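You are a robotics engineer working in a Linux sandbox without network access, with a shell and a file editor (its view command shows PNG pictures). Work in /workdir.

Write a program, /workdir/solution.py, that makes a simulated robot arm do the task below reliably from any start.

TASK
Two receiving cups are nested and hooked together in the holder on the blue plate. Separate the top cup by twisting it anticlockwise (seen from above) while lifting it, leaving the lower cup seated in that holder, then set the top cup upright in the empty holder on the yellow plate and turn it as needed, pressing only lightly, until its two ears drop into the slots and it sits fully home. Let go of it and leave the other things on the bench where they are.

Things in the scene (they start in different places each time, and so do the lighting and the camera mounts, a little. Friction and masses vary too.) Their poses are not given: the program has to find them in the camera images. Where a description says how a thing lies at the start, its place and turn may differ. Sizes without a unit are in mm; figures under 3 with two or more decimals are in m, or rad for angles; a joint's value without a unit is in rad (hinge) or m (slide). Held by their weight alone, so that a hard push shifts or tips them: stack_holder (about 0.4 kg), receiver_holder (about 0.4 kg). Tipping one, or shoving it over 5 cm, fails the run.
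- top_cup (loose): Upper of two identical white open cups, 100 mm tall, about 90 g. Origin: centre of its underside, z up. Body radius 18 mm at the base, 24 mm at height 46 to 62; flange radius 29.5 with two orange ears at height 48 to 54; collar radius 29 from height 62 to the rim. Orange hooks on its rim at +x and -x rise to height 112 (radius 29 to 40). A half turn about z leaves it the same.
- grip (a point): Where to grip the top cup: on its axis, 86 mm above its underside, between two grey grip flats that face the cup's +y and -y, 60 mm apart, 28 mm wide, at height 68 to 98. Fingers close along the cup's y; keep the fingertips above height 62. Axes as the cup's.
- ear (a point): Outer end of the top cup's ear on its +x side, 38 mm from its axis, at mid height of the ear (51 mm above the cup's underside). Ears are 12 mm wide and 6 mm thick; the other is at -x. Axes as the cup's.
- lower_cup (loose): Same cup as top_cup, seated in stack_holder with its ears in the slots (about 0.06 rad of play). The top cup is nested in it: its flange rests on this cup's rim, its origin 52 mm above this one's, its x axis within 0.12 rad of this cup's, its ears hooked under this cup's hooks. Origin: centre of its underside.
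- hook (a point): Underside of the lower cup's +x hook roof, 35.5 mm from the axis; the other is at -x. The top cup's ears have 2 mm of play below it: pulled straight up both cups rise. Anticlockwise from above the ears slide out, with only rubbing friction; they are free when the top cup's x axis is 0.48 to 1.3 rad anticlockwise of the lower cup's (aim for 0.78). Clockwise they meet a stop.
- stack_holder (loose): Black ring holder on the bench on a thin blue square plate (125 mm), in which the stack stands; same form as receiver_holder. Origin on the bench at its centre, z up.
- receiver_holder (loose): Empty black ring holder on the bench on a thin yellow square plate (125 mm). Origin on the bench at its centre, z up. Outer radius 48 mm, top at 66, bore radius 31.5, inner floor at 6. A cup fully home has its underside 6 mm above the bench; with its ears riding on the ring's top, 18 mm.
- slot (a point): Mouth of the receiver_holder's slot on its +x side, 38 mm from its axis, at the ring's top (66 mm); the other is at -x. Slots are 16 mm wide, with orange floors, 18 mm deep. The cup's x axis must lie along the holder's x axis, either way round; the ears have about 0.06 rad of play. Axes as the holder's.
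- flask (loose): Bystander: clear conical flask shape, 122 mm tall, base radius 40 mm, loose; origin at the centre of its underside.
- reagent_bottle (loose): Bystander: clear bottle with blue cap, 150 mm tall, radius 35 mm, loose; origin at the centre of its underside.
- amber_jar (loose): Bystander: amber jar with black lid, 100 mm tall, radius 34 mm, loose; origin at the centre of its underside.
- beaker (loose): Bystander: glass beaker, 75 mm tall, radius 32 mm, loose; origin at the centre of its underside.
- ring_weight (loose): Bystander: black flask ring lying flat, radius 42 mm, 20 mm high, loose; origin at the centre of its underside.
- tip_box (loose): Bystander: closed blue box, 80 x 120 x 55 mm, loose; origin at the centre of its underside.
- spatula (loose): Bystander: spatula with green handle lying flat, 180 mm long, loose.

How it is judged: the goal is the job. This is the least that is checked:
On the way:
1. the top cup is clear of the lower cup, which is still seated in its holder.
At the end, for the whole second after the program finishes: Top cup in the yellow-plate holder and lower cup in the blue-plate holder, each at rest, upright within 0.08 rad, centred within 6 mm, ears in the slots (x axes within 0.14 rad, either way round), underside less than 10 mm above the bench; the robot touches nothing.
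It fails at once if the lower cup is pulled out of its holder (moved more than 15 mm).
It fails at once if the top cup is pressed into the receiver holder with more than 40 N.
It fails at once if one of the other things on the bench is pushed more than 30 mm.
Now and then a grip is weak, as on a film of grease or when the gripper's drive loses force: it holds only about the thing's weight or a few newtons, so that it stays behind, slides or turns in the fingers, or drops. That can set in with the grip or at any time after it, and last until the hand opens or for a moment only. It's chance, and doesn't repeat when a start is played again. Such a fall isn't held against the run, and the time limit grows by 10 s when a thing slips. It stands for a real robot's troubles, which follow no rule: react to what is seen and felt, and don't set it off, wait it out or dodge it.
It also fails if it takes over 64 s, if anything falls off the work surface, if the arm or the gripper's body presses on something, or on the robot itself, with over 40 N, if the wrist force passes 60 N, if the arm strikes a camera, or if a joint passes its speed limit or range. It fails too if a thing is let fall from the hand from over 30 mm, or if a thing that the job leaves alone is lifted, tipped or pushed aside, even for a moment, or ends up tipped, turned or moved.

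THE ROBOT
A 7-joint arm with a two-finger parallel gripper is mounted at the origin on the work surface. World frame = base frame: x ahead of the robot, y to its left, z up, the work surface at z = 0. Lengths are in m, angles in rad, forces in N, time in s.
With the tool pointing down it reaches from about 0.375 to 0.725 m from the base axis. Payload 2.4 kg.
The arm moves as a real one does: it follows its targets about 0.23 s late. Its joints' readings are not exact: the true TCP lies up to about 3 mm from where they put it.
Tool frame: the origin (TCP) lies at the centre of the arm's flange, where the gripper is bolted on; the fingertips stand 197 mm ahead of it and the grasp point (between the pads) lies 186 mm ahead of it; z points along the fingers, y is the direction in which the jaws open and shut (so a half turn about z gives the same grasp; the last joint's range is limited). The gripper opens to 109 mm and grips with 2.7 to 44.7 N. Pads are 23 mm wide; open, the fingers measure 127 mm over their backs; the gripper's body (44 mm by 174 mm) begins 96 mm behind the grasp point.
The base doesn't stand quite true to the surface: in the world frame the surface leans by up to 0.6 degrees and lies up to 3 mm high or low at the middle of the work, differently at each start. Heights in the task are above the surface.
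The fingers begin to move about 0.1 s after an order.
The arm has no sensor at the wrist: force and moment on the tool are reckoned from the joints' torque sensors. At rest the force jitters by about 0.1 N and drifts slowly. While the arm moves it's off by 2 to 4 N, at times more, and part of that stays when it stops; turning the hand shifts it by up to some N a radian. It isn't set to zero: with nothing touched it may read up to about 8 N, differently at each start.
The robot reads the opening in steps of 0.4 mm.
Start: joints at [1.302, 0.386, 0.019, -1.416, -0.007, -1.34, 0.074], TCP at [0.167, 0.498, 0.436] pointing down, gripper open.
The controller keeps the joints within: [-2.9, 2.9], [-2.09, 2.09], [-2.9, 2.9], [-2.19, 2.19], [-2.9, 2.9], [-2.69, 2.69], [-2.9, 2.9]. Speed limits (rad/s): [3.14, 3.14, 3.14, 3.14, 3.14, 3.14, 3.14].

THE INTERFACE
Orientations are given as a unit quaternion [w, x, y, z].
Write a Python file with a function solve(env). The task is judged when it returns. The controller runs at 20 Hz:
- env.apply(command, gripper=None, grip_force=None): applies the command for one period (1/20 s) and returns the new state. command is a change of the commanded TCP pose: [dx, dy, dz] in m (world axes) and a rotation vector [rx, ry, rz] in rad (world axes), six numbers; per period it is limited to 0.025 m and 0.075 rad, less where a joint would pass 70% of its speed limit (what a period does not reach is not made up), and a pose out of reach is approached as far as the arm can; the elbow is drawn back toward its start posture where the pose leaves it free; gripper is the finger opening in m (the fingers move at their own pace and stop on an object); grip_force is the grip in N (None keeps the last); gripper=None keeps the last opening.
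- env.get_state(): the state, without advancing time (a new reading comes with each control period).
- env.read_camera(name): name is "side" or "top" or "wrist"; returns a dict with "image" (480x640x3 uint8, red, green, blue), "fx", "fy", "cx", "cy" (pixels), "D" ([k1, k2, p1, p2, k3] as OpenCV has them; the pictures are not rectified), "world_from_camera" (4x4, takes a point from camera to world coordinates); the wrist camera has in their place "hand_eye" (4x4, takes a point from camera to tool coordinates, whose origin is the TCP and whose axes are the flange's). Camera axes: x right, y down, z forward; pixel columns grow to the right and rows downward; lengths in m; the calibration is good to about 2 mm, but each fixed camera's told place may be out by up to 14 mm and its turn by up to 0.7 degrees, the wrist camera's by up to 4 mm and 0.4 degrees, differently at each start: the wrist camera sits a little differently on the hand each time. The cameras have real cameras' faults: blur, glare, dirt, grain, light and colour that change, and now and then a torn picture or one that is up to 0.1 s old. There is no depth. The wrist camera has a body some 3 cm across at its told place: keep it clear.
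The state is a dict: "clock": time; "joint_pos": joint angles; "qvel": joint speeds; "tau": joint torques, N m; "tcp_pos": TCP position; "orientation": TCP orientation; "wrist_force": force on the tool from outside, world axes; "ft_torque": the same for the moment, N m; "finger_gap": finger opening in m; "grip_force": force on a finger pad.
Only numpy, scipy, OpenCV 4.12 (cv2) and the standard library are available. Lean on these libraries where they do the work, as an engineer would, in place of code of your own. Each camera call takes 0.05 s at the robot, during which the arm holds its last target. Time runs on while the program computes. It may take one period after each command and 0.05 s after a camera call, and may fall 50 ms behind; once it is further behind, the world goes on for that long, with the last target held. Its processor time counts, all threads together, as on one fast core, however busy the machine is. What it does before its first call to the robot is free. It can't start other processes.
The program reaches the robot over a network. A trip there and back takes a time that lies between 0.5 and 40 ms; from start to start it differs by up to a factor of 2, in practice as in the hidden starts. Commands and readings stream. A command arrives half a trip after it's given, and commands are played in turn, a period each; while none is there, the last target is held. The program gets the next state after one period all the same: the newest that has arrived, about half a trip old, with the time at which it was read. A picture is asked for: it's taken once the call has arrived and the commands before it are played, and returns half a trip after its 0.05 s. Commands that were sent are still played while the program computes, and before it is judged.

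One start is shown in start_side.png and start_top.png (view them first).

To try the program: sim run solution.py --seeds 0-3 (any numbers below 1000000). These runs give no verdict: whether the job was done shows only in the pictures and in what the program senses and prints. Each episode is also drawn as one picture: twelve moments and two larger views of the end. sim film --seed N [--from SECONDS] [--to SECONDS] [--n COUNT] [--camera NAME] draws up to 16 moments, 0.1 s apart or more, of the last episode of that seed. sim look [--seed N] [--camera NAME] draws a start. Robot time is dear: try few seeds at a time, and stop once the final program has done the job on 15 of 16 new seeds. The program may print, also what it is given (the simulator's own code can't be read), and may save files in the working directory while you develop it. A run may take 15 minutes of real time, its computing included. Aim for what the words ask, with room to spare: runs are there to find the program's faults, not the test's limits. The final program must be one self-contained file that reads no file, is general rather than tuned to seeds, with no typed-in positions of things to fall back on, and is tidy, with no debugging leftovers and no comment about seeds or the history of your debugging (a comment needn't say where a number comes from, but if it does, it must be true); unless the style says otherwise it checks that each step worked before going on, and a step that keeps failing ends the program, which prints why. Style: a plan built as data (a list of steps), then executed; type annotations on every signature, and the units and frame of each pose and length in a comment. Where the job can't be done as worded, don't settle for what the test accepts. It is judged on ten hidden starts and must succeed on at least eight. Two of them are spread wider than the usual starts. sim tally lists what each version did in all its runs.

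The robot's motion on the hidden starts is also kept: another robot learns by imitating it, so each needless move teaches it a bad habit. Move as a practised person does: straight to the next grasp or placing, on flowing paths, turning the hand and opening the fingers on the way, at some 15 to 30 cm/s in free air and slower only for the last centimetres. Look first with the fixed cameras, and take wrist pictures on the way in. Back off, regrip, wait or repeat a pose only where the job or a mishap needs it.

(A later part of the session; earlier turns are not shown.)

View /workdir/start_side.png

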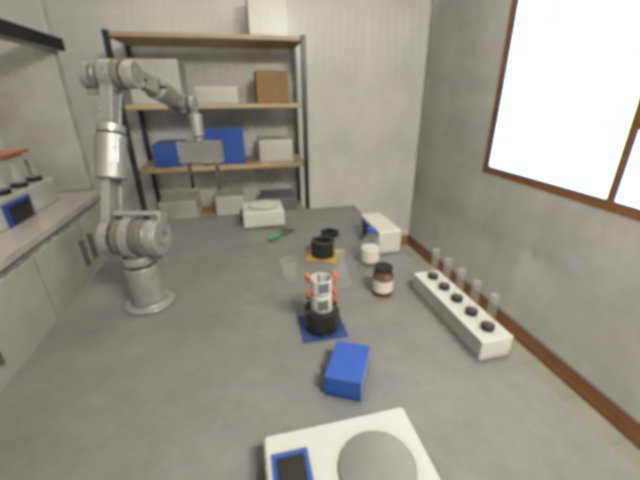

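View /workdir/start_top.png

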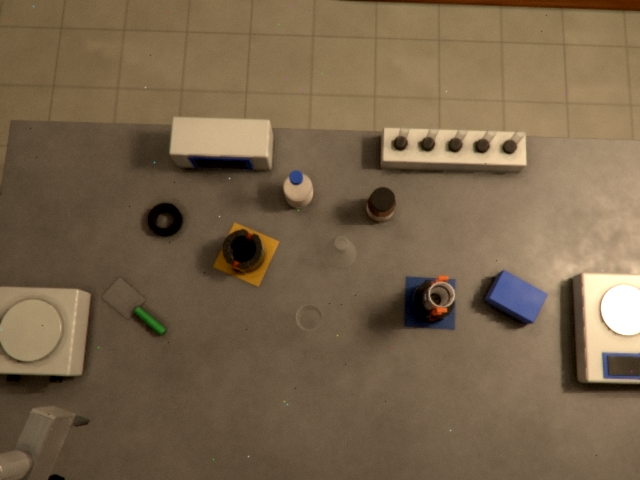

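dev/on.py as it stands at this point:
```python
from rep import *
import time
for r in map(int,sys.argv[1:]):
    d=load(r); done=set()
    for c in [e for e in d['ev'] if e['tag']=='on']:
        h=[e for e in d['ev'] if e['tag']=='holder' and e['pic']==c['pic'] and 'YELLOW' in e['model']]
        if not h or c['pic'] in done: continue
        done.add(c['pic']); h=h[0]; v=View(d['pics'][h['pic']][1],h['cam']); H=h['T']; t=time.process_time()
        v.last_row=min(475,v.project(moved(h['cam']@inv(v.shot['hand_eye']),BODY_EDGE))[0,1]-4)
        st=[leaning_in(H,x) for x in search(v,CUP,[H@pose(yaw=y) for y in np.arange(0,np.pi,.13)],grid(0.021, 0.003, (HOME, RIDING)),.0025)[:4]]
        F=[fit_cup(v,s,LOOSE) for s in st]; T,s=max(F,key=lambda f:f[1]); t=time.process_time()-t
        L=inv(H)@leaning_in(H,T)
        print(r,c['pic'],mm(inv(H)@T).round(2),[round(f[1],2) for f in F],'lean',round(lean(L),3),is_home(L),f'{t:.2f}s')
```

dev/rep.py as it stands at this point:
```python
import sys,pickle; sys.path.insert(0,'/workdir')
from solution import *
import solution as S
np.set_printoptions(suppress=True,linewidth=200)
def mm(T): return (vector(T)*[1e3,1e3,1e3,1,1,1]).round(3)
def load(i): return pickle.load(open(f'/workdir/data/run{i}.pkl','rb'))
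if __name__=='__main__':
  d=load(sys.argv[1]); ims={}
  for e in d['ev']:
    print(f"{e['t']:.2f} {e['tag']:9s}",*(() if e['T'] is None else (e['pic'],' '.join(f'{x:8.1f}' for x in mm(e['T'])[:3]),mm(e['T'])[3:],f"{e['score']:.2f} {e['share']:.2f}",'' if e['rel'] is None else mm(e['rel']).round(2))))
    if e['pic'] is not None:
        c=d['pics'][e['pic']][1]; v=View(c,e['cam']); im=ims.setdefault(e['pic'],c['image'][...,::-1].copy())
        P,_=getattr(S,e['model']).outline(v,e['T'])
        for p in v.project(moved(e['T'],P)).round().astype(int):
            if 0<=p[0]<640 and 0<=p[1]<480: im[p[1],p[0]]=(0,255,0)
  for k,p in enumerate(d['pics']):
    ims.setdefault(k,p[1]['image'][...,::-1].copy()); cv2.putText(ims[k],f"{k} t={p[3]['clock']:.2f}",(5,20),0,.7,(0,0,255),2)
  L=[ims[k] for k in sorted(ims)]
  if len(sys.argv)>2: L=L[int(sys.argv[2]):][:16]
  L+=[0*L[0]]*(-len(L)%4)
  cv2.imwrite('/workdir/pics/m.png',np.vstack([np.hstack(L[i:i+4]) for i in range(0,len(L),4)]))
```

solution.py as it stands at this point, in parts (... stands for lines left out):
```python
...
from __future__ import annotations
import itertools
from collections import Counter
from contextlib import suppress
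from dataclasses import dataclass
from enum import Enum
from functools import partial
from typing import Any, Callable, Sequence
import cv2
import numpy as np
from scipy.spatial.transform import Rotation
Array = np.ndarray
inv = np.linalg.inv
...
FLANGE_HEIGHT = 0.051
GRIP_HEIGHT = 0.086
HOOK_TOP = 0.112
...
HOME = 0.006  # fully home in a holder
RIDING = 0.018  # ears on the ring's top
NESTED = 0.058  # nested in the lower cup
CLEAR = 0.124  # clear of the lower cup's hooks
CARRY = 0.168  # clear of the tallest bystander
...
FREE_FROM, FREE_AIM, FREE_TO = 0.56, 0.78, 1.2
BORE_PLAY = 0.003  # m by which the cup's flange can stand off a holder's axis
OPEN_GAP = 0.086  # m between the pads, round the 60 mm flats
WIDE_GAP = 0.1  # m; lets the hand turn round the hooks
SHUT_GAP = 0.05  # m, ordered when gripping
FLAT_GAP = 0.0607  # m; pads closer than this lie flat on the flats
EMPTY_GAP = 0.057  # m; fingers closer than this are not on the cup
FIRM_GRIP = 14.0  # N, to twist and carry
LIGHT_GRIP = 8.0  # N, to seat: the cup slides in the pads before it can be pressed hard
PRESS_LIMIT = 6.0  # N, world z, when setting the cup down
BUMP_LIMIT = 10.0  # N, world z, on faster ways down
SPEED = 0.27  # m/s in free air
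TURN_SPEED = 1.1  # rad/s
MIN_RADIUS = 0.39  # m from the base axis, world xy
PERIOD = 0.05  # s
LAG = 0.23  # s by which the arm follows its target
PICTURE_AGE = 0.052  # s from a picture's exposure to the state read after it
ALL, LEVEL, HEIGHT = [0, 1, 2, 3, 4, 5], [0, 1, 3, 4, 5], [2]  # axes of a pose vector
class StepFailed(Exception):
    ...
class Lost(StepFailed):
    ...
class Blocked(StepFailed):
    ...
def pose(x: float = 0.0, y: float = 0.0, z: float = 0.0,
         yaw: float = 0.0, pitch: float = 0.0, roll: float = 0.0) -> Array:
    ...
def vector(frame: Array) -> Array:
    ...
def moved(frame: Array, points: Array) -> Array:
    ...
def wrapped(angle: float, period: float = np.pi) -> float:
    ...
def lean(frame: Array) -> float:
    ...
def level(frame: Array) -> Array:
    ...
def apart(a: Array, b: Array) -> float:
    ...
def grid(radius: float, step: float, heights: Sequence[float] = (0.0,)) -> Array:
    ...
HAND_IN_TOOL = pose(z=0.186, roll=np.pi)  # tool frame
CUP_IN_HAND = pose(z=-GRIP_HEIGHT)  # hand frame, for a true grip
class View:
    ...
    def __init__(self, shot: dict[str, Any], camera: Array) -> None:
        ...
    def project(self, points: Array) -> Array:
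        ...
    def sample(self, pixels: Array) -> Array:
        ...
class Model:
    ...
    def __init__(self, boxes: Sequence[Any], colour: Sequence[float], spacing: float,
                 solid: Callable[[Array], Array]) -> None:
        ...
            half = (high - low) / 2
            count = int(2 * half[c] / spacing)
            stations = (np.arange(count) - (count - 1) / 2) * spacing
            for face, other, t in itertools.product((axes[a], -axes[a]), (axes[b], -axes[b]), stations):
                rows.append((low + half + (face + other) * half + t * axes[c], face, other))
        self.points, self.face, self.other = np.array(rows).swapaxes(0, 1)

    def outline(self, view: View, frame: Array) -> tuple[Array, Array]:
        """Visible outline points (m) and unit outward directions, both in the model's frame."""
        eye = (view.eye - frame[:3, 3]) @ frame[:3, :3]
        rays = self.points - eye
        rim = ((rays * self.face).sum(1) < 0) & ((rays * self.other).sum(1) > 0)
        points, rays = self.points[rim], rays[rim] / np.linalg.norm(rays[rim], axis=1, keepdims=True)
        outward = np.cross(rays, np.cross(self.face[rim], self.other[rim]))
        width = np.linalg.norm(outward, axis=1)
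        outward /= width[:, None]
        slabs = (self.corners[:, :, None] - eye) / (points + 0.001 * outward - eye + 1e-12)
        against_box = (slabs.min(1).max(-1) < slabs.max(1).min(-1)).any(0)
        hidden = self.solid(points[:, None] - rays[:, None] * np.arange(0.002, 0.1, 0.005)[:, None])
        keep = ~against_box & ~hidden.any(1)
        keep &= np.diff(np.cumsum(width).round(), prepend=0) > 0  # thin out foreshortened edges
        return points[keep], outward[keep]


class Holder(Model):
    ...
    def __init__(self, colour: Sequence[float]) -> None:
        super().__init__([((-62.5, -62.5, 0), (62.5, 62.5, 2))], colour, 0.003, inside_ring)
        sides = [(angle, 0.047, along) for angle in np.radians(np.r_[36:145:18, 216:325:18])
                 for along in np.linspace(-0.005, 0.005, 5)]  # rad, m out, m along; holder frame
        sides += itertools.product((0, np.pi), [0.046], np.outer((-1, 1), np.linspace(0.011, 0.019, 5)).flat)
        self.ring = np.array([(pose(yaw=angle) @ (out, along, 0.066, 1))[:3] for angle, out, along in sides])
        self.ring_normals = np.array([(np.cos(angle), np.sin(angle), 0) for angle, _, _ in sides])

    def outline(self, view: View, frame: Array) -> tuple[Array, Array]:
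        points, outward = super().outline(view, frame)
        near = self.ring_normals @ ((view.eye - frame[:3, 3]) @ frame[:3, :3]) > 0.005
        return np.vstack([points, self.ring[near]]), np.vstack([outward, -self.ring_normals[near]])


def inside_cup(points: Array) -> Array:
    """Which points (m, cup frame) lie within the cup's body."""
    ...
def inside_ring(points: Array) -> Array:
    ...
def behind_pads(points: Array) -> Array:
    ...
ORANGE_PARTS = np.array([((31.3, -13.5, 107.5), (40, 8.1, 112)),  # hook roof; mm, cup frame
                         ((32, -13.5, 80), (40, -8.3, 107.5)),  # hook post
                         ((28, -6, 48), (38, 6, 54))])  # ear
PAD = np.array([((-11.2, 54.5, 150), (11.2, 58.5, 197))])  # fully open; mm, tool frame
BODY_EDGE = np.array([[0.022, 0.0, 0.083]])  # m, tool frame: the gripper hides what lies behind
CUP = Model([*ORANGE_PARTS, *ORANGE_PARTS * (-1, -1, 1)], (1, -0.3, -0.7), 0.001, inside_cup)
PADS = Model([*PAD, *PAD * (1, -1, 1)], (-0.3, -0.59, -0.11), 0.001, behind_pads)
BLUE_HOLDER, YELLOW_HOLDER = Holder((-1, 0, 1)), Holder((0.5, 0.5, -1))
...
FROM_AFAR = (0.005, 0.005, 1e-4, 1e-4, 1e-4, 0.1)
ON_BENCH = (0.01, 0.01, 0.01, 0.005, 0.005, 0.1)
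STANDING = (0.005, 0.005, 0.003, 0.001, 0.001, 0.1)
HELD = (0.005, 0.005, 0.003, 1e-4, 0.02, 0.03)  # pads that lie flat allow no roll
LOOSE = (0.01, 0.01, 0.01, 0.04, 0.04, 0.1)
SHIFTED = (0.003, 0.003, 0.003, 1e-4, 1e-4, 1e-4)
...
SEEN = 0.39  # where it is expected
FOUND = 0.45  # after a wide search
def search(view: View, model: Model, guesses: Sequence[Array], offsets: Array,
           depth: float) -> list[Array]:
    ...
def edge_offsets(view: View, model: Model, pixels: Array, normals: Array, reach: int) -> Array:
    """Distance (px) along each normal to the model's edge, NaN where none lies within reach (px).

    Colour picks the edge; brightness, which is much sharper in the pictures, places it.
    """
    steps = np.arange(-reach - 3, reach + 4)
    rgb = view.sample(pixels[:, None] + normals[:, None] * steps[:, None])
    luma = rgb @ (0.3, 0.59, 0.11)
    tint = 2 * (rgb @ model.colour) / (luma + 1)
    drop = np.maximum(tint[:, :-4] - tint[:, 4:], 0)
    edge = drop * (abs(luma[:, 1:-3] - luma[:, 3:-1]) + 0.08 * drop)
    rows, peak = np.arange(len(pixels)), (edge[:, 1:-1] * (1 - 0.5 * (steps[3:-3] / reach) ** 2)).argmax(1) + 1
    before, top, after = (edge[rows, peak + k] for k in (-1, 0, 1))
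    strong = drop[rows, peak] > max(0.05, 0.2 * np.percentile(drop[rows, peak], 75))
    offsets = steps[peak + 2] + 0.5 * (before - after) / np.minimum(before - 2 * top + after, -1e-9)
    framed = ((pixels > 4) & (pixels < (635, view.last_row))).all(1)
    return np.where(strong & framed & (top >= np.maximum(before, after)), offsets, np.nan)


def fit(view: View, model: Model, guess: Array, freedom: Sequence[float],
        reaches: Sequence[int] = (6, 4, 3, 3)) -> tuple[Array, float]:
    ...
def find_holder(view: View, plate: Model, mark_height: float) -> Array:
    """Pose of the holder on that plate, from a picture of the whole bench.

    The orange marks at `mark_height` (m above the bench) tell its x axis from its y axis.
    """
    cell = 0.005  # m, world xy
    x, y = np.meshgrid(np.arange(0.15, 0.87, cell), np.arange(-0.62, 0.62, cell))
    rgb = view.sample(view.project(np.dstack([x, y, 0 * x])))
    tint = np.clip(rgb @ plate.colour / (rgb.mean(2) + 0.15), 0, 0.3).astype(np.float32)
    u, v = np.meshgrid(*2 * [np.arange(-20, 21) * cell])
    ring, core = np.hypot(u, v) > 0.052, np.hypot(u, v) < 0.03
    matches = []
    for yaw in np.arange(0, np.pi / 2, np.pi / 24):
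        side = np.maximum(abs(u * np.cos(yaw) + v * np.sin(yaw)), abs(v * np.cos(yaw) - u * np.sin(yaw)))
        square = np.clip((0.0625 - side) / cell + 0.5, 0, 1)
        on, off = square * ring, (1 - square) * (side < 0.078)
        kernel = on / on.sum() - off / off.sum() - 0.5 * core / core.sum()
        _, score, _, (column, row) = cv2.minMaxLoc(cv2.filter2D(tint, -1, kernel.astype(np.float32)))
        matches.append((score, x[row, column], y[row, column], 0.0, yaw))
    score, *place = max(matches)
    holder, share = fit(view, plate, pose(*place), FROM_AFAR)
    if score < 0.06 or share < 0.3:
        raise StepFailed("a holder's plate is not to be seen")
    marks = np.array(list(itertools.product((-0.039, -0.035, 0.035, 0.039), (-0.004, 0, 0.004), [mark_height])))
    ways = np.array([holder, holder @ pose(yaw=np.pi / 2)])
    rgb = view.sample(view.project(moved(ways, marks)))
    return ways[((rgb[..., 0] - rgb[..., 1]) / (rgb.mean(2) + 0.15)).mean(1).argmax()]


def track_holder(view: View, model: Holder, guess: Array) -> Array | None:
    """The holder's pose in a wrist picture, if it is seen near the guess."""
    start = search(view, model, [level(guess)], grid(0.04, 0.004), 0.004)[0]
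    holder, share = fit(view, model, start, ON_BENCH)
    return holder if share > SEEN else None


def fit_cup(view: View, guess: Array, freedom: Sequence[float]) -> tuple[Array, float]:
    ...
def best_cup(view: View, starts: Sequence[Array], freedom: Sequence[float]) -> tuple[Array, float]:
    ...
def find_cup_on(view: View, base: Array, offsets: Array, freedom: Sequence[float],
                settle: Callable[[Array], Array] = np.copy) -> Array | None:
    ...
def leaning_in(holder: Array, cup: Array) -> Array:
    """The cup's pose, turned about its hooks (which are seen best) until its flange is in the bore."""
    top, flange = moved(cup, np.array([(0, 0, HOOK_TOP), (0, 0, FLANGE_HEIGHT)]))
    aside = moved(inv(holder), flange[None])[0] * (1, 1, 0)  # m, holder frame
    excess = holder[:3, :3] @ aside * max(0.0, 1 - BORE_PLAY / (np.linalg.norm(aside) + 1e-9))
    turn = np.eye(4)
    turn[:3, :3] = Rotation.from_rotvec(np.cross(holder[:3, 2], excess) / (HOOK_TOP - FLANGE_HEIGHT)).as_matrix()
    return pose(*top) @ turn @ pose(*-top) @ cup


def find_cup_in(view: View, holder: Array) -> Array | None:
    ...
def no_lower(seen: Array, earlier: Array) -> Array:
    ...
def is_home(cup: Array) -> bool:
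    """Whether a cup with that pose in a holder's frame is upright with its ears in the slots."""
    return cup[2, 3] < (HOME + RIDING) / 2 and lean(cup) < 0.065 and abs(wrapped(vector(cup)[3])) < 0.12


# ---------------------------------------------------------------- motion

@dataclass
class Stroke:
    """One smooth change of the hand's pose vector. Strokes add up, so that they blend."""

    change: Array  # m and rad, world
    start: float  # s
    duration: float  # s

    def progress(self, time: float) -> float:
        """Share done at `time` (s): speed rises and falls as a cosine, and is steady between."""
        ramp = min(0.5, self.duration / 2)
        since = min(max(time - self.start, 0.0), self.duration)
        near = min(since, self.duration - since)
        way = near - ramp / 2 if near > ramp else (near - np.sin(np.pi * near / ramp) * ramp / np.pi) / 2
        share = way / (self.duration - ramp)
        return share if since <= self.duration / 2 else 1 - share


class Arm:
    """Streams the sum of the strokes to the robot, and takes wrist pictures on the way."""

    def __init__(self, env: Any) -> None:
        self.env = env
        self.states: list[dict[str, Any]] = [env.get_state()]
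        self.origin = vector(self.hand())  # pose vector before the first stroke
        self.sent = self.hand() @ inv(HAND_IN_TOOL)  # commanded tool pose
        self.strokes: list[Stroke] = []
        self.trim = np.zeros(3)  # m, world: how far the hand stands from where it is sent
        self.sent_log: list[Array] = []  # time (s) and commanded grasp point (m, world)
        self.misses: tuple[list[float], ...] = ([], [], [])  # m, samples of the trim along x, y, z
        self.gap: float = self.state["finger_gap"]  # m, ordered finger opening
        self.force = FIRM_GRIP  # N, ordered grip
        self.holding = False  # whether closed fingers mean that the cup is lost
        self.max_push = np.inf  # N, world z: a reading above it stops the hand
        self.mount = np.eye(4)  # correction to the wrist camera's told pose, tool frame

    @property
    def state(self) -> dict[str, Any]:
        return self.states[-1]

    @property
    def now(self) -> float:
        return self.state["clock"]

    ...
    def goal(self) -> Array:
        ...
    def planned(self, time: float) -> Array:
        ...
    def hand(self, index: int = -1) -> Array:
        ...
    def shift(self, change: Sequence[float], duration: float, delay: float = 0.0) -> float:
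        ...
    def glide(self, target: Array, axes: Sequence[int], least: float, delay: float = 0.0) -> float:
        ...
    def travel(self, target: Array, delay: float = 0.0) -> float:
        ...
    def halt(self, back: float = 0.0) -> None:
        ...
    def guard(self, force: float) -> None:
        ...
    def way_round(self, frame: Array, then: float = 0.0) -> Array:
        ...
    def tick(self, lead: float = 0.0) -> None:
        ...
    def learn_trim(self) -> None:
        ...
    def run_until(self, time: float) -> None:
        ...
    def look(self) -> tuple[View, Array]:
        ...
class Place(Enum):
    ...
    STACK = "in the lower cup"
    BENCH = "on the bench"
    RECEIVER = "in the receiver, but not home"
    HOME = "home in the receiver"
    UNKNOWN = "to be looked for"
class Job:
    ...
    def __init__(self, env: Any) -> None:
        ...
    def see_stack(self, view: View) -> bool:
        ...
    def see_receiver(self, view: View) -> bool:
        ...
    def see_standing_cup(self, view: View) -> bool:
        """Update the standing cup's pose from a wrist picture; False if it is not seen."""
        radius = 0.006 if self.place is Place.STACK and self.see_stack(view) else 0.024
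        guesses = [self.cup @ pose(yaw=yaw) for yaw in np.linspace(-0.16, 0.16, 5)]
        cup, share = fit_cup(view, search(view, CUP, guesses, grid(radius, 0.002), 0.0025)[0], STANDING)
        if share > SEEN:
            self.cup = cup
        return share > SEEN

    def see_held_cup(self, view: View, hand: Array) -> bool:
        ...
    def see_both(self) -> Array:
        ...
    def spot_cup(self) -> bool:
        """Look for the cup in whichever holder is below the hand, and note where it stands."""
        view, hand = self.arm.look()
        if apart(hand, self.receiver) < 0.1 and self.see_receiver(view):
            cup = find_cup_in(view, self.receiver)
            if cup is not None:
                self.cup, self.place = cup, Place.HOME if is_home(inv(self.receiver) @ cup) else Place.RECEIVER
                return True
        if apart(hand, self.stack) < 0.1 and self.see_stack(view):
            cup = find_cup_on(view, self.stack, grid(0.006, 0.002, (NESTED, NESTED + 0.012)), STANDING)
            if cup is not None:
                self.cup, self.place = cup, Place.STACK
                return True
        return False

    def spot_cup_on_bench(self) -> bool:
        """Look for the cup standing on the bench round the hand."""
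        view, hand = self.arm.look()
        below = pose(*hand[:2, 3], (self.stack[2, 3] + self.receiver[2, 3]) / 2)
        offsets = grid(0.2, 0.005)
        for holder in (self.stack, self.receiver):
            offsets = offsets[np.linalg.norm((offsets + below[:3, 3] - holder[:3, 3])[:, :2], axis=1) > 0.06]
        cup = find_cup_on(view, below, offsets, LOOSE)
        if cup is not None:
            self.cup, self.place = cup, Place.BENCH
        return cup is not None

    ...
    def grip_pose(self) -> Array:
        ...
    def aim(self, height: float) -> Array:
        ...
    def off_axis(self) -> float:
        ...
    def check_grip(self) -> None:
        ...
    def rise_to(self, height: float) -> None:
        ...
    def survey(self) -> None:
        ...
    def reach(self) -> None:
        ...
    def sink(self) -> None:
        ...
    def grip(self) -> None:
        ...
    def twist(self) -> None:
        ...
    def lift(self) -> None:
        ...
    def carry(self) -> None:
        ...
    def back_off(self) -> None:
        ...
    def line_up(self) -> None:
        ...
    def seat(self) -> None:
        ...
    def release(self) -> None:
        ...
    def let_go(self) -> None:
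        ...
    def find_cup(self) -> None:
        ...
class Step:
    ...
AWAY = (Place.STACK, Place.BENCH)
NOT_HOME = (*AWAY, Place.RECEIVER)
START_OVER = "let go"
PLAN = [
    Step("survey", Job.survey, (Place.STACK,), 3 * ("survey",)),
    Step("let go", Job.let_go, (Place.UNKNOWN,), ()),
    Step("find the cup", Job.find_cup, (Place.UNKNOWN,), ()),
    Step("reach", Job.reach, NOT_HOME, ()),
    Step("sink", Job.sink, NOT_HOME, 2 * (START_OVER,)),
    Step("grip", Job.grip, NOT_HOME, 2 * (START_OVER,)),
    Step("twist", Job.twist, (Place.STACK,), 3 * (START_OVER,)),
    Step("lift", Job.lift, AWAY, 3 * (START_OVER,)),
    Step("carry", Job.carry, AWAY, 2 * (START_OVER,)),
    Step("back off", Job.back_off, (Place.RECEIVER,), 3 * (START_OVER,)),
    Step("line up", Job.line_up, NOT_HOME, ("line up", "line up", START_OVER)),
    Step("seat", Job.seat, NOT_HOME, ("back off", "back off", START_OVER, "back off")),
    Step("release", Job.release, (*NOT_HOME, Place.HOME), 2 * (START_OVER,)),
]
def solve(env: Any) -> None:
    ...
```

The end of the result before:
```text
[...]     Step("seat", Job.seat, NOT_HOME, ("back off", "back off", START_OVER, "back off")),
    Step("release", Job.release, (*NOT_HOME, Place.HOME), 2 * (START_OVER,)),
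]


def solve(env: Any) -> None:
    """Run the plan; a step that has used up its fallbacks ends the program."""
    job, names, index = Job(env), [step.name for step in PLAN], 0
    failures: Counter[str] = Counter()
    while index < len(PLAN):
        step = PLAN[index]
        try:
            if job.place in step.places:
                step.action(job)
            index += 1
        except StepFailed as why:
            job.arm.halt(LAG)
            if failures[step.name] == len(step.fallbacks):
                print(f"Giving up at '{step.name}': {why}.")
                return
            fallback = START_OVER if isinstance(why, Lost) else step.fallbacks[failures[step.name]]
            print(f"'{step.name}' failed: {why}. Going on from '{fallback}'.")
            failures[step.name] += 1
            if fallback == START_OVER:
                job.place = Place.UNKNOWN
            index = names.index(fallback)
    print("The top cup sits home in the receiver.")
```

```bash
cd /workdir && python3 - <<'E'
s=open('solution.py').read()
def rep(a,b,n=1):
    global s
    assert s.count(a)==n,(a,s.count(a)); s=s.replace(a,b)
rep("return holder if share > SEEN else None","return holder if share > FOUND else None")
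rep("find_cup_on(view, below, offsets, LOOSE)","find_cup_on(view, below, offsets, STANDING)")
rep('''    rows, peak = np.arange(len(pixels)), (edge[:, 1:-1] * (1 - 0.5 * (steps[3:-3] / reach) ** 2)).argmax(1) + 1
''','''    nearness = 1 - 0.5 * (steps[3:-3] / reach) ** 2
    rows, peak = np.arange(len(pixels)), (edge[:, 1:-1] * nearness).argmax(1) + 1
''')
rep('''    marks = np.array(list(itertools.product((-0.039, -0.035, 0.035, 0.039), (-0.004, 0, 0.004), [mark_height])))
''','''    marks = np.array([(along, across, mark_height)  # m, holder frame
                      for along in (-0.039, -0.035, 0.035, 0.039) for across in (-0.004, 0, 0.004)])
''')
rep('''    turn = np.eye(4)
    turn[:3, :3] = Rotation.from_rotvec(np.cross(holder[:3, 2], excess) / (HOOK_TOP - FLANGE_HEIGHT)).as_matrix()
    return pose(*top) @ turn @ pose(*-top) @ cup
''','''    roll, pitch, _ = np.cross(holder[:3, 2], excess) / (HOOK_TOP - FLANGE_HEIGHT)  # rad, world
    return pose(*top, pitch=pitch, roll=roll) @ pose(*-top) @ cup
''')
rep('''                self.cup, self.place = cup, Place.HOME if is_home(inv(self.receiver) @ cup) else Place.RECEIVER
''','''                self.cup = cup
                self.place = Place.HOME if is_home(inv(self.receiver) @ cup) else Place.RECEIVER
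''')
rep('''    def outline(self, view: View, frame: Array) -> tuple[Array, Array]:
        points, outward = super()''','''    def outline(self, view: View, frame: Array) -> tuple[Array, Array]:
        """The plate's outline and the sides of the ring that face the camera (m, holder frame)."""
        points, outward = super()''')
rep('''    def state(self) -> dict[str, Any]:
''','''    def state(self) -> dict[str, Any]:
        """The robot's newest state."""
''')
rep('''    def now(self) -> float:
''','''    def now(self) -> float:
        """The clock (s) in the newest state."""
''')
open('solution.py','w').write(s)
print([ (i+1,len(l)) for i,l in enumerate(s.splitlines()) if len(l)>110])
E
python3 dev/on.py 37 30 | cut -c1-120; python3 - <<'E'
import sys,time; sys.path.insert(0,'dev')
from rep import *
for r in (32,28):
  d=load(r)
  for e in d['ev']:
    if e['tag']=='on':
        v=View(d['pics'][e['pic']][1],e['cam']); Hd=e['T']@inv(e['rel']); off=grid(.2,.005); below=pose(*Hd[:2,3],0)
        for m in ('BLUE','YELLOW'):
            H=[x for x in d['ev'] if x['model'] and m in x['model']][-1]['T']; off=off[np.linalg.norm((off+below[:3,3]-H[:3,3])[:,:2],axis=1)>.06]
        t=time.process_time(); c=find_cup_on(v,below,off,STANDING); print(r,e['pic'],mm(e['T']),round(e['share'],2),None if c is None else mm(c),round(time.process_time()-t,2))
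E
```

```text
[]
37 14 [ 4.87 -5.42  6.46  3.1   0.12  0.14] [0.39, 0.09, 0.4, 0.32] lean 0.181 False 0.50s
37 15 [  4.38 -10.11   7.04   3.14   0.12   0.19] [0.09, 0.59, 0.39, 0.74] lean 0.228 False 0.24s
37 16 [ 8.79 -8.07  8.07 -0.01 -0.14 -0.17] [0.65, 0.65, 0.58, 0.2] lean 0.22 False 0.22s
37 20 [ 6.28 -6.7   8.85 -0.02 -0.12 -0.15] [0.11, 0.44, 0.5, 0.46] lean 0.189 False 0.23s
37 24 [ 6.82 -6.56  8.1  -0.03 -0.14 -0.14] [0.58, 0.62, 0.47, 0.23] lean 0.193 False 0.24s
30 26 [ 2.67  0.03  4.51  0.   -0.13 -0.03] [0.65, 0.47, 0.43, 0.27] lean 0.15 False 0.32s
30 27 [ 3.06 -0.38  5.58 -0.   -0.13 -0.04] [0.61, 0.46, 0.23, 0.35] lean 0.147 False 0.23s
30 28 [ 3.82  0.49  4.52  0.02 -0.12 -0.01] [0.54, 0.51, 0.23, 0.26] lean 0.121 False 0.28s
30 29 [ 4.13 -4.92  5.75 -3.13  0.12  0.07] [0.54, 0.55, 0.29, 0.39] lean 0.141 False 0.23s
32 10 [385.751  41.962   0.18    3.118   0.004  -0.018] 0.78 [385.566  40.047   0.613  -0.019   0.      0.   ] 3.15
32 17 [ 508.139 -251.445    8.552    2.681    0.015   -0.007] 0.82 None 2.0
28 10 [727.924 136.521   5.558   0.113  -0.04    0.009] 0.2 None 3.24
28 11 [ 451.66  -150.954   15.173    1.289    0.028   -0.009] 0.21 None 2.16
28 12 [ 540.033 -164.393    5.39     0.23    -0.012   -0.015] 0.18 None 1.94
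28 13 [675.618 163.89   44.817   2.735  -0.005  -0.021] 0.65 None 2.19
28 14 [606.401 190.464  15.141   0.615   0.024   0.003] 0.31 None 1.87
```

```bash
cd /workdir && sim run solution.py --seeds 100-103
```

```text
seed 100: ran (12.05 s, 0.09 s of it while the program computed)
  peaks (forces smoothed over 0.04 s; joint_speed as a share of its limit): {'wrist_N': 5.24, 'joint_speed': 0.34}
  printed:
    The top cup sits home in the receiver.
seed 101: ran (13.1 s, 0.08 s of it while the program computed)
  peaks (forces smoothed over 0.04 s; joint_speed as a share of its limit): {'wrist_N': 4.98, 'joint_speed': 0.36}
  printed:
    The top cup sits home in the receiver.
seed 102: ran (12.02 s, 0.08 s of it while the program computed)
  peaks (forces smoothed over 0.04 s; joint_speed as a share of its limit): {'wrist_N': 4.77, 'joint_speed': 0.34}
  printed:
    The top cup sits home in the receiver.
seed 103: ran (12.48 s, 0.07 s of it while the program computed)
  peaks (forces smoothed over 0.04 s; joint_speed as a share of its limit): {'wrist_N': 11.19, 'joint_speed': 0.48}
  printed:
    The top cup sits home in the receiver.
seed 100 drawn, picture: /workdir/pics/film_60_100.png
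seed 101 drawn, picture: /workdir/pics/film_60_101.png
seed 102 drawn, picture: /workdir/pics/film_60_102.png
seed 103 drawn, picture: /workdir/pics/film_60_103.png
4 run
```

```bash
cd /workdir && cat > dev/ends.py <<'E'
import sys,glob,cv2,numpy as np
T=[]
for s in sys.argv[1:]:
    f=sorted(glob.glob(f'/workdir/pics/film_*_{s}.png'),key=lambda p:int(p.split('_')[-2]))[-1]
    im=cv2.imread(f)[675:]; cv2.putText(im,s,(5,60),0,1,(0,0,255),2); T.append(im)
cv2.imwrite('/workdir/pics/w.png',np.vstack([np.hstack(T[i:i+2]) for i in range(0,len(T),2)]))
E
python3 dev/ends.py 100 101 102 103
```

View /workdir/pics/w.png

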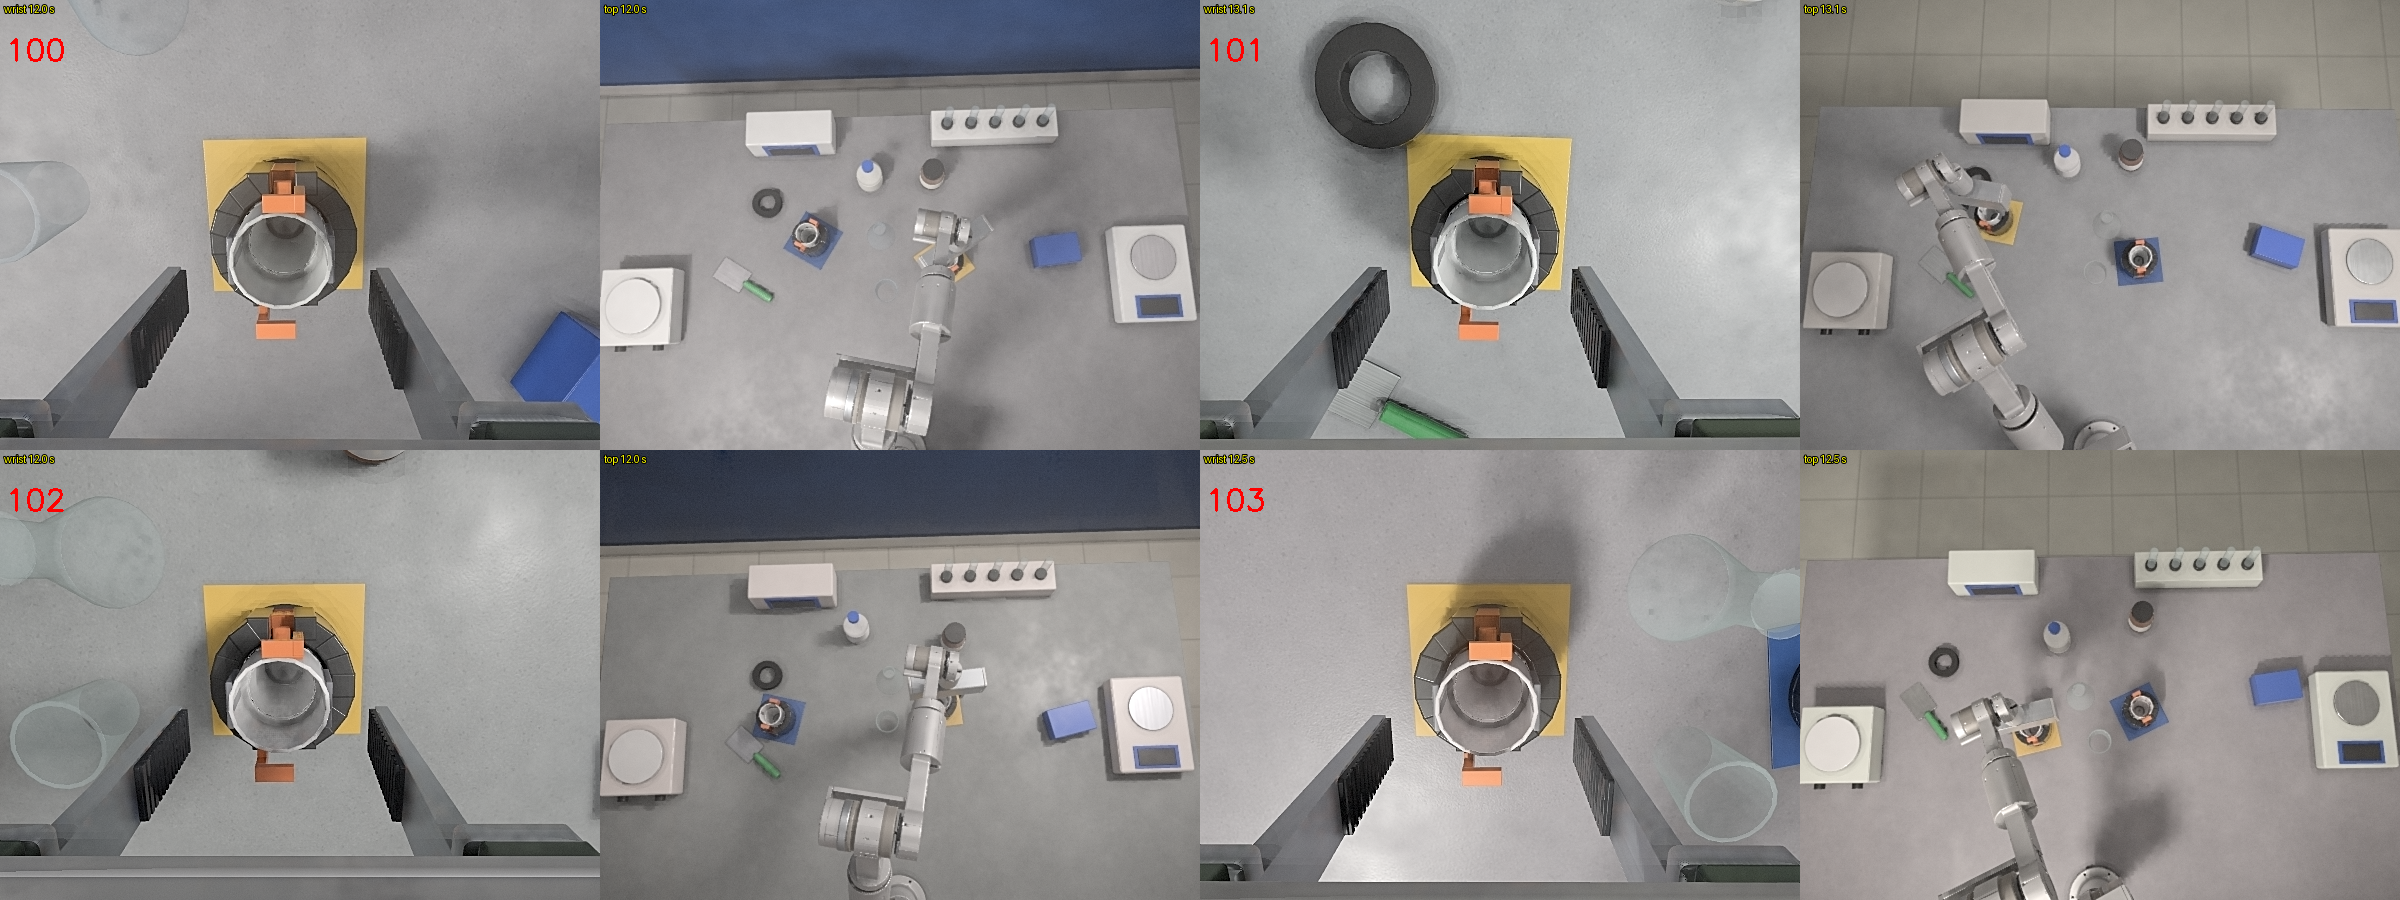

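```bash
cd /workdir && sim run solution.py --seeds 104-107 | grep -v -e printed: -e drawn | sed 's/peaks (.*limit): //'; python3 dev/ends.py 104 105 106 107
```

View /workdir/pics/w.png

```text
seed 104: ran (12.85 s, 0.1 s of it while the program computed)
  {'wrist_N': 13.22, 'joint_speed': 0.35}
    The top cup sits home in the receiver.
seed 105: ran (12.82 s)
  {'wrist_N': 5.86, 'joint_speed': 0.35}
    The top cup sits home in the receiver.
seed 106: ran (13.16 s, 0.08 s of it while the program computed)
  {'wrist_N': 3.19, 'joint_speed': 0.41}
    The top cup sits home in the receiver.
seed 107: ran (12.52 s)
  {'wrist_N': 6.92, 'joint_speed': 0.35}
    The top cup sits home in the receiver.
4 run
```

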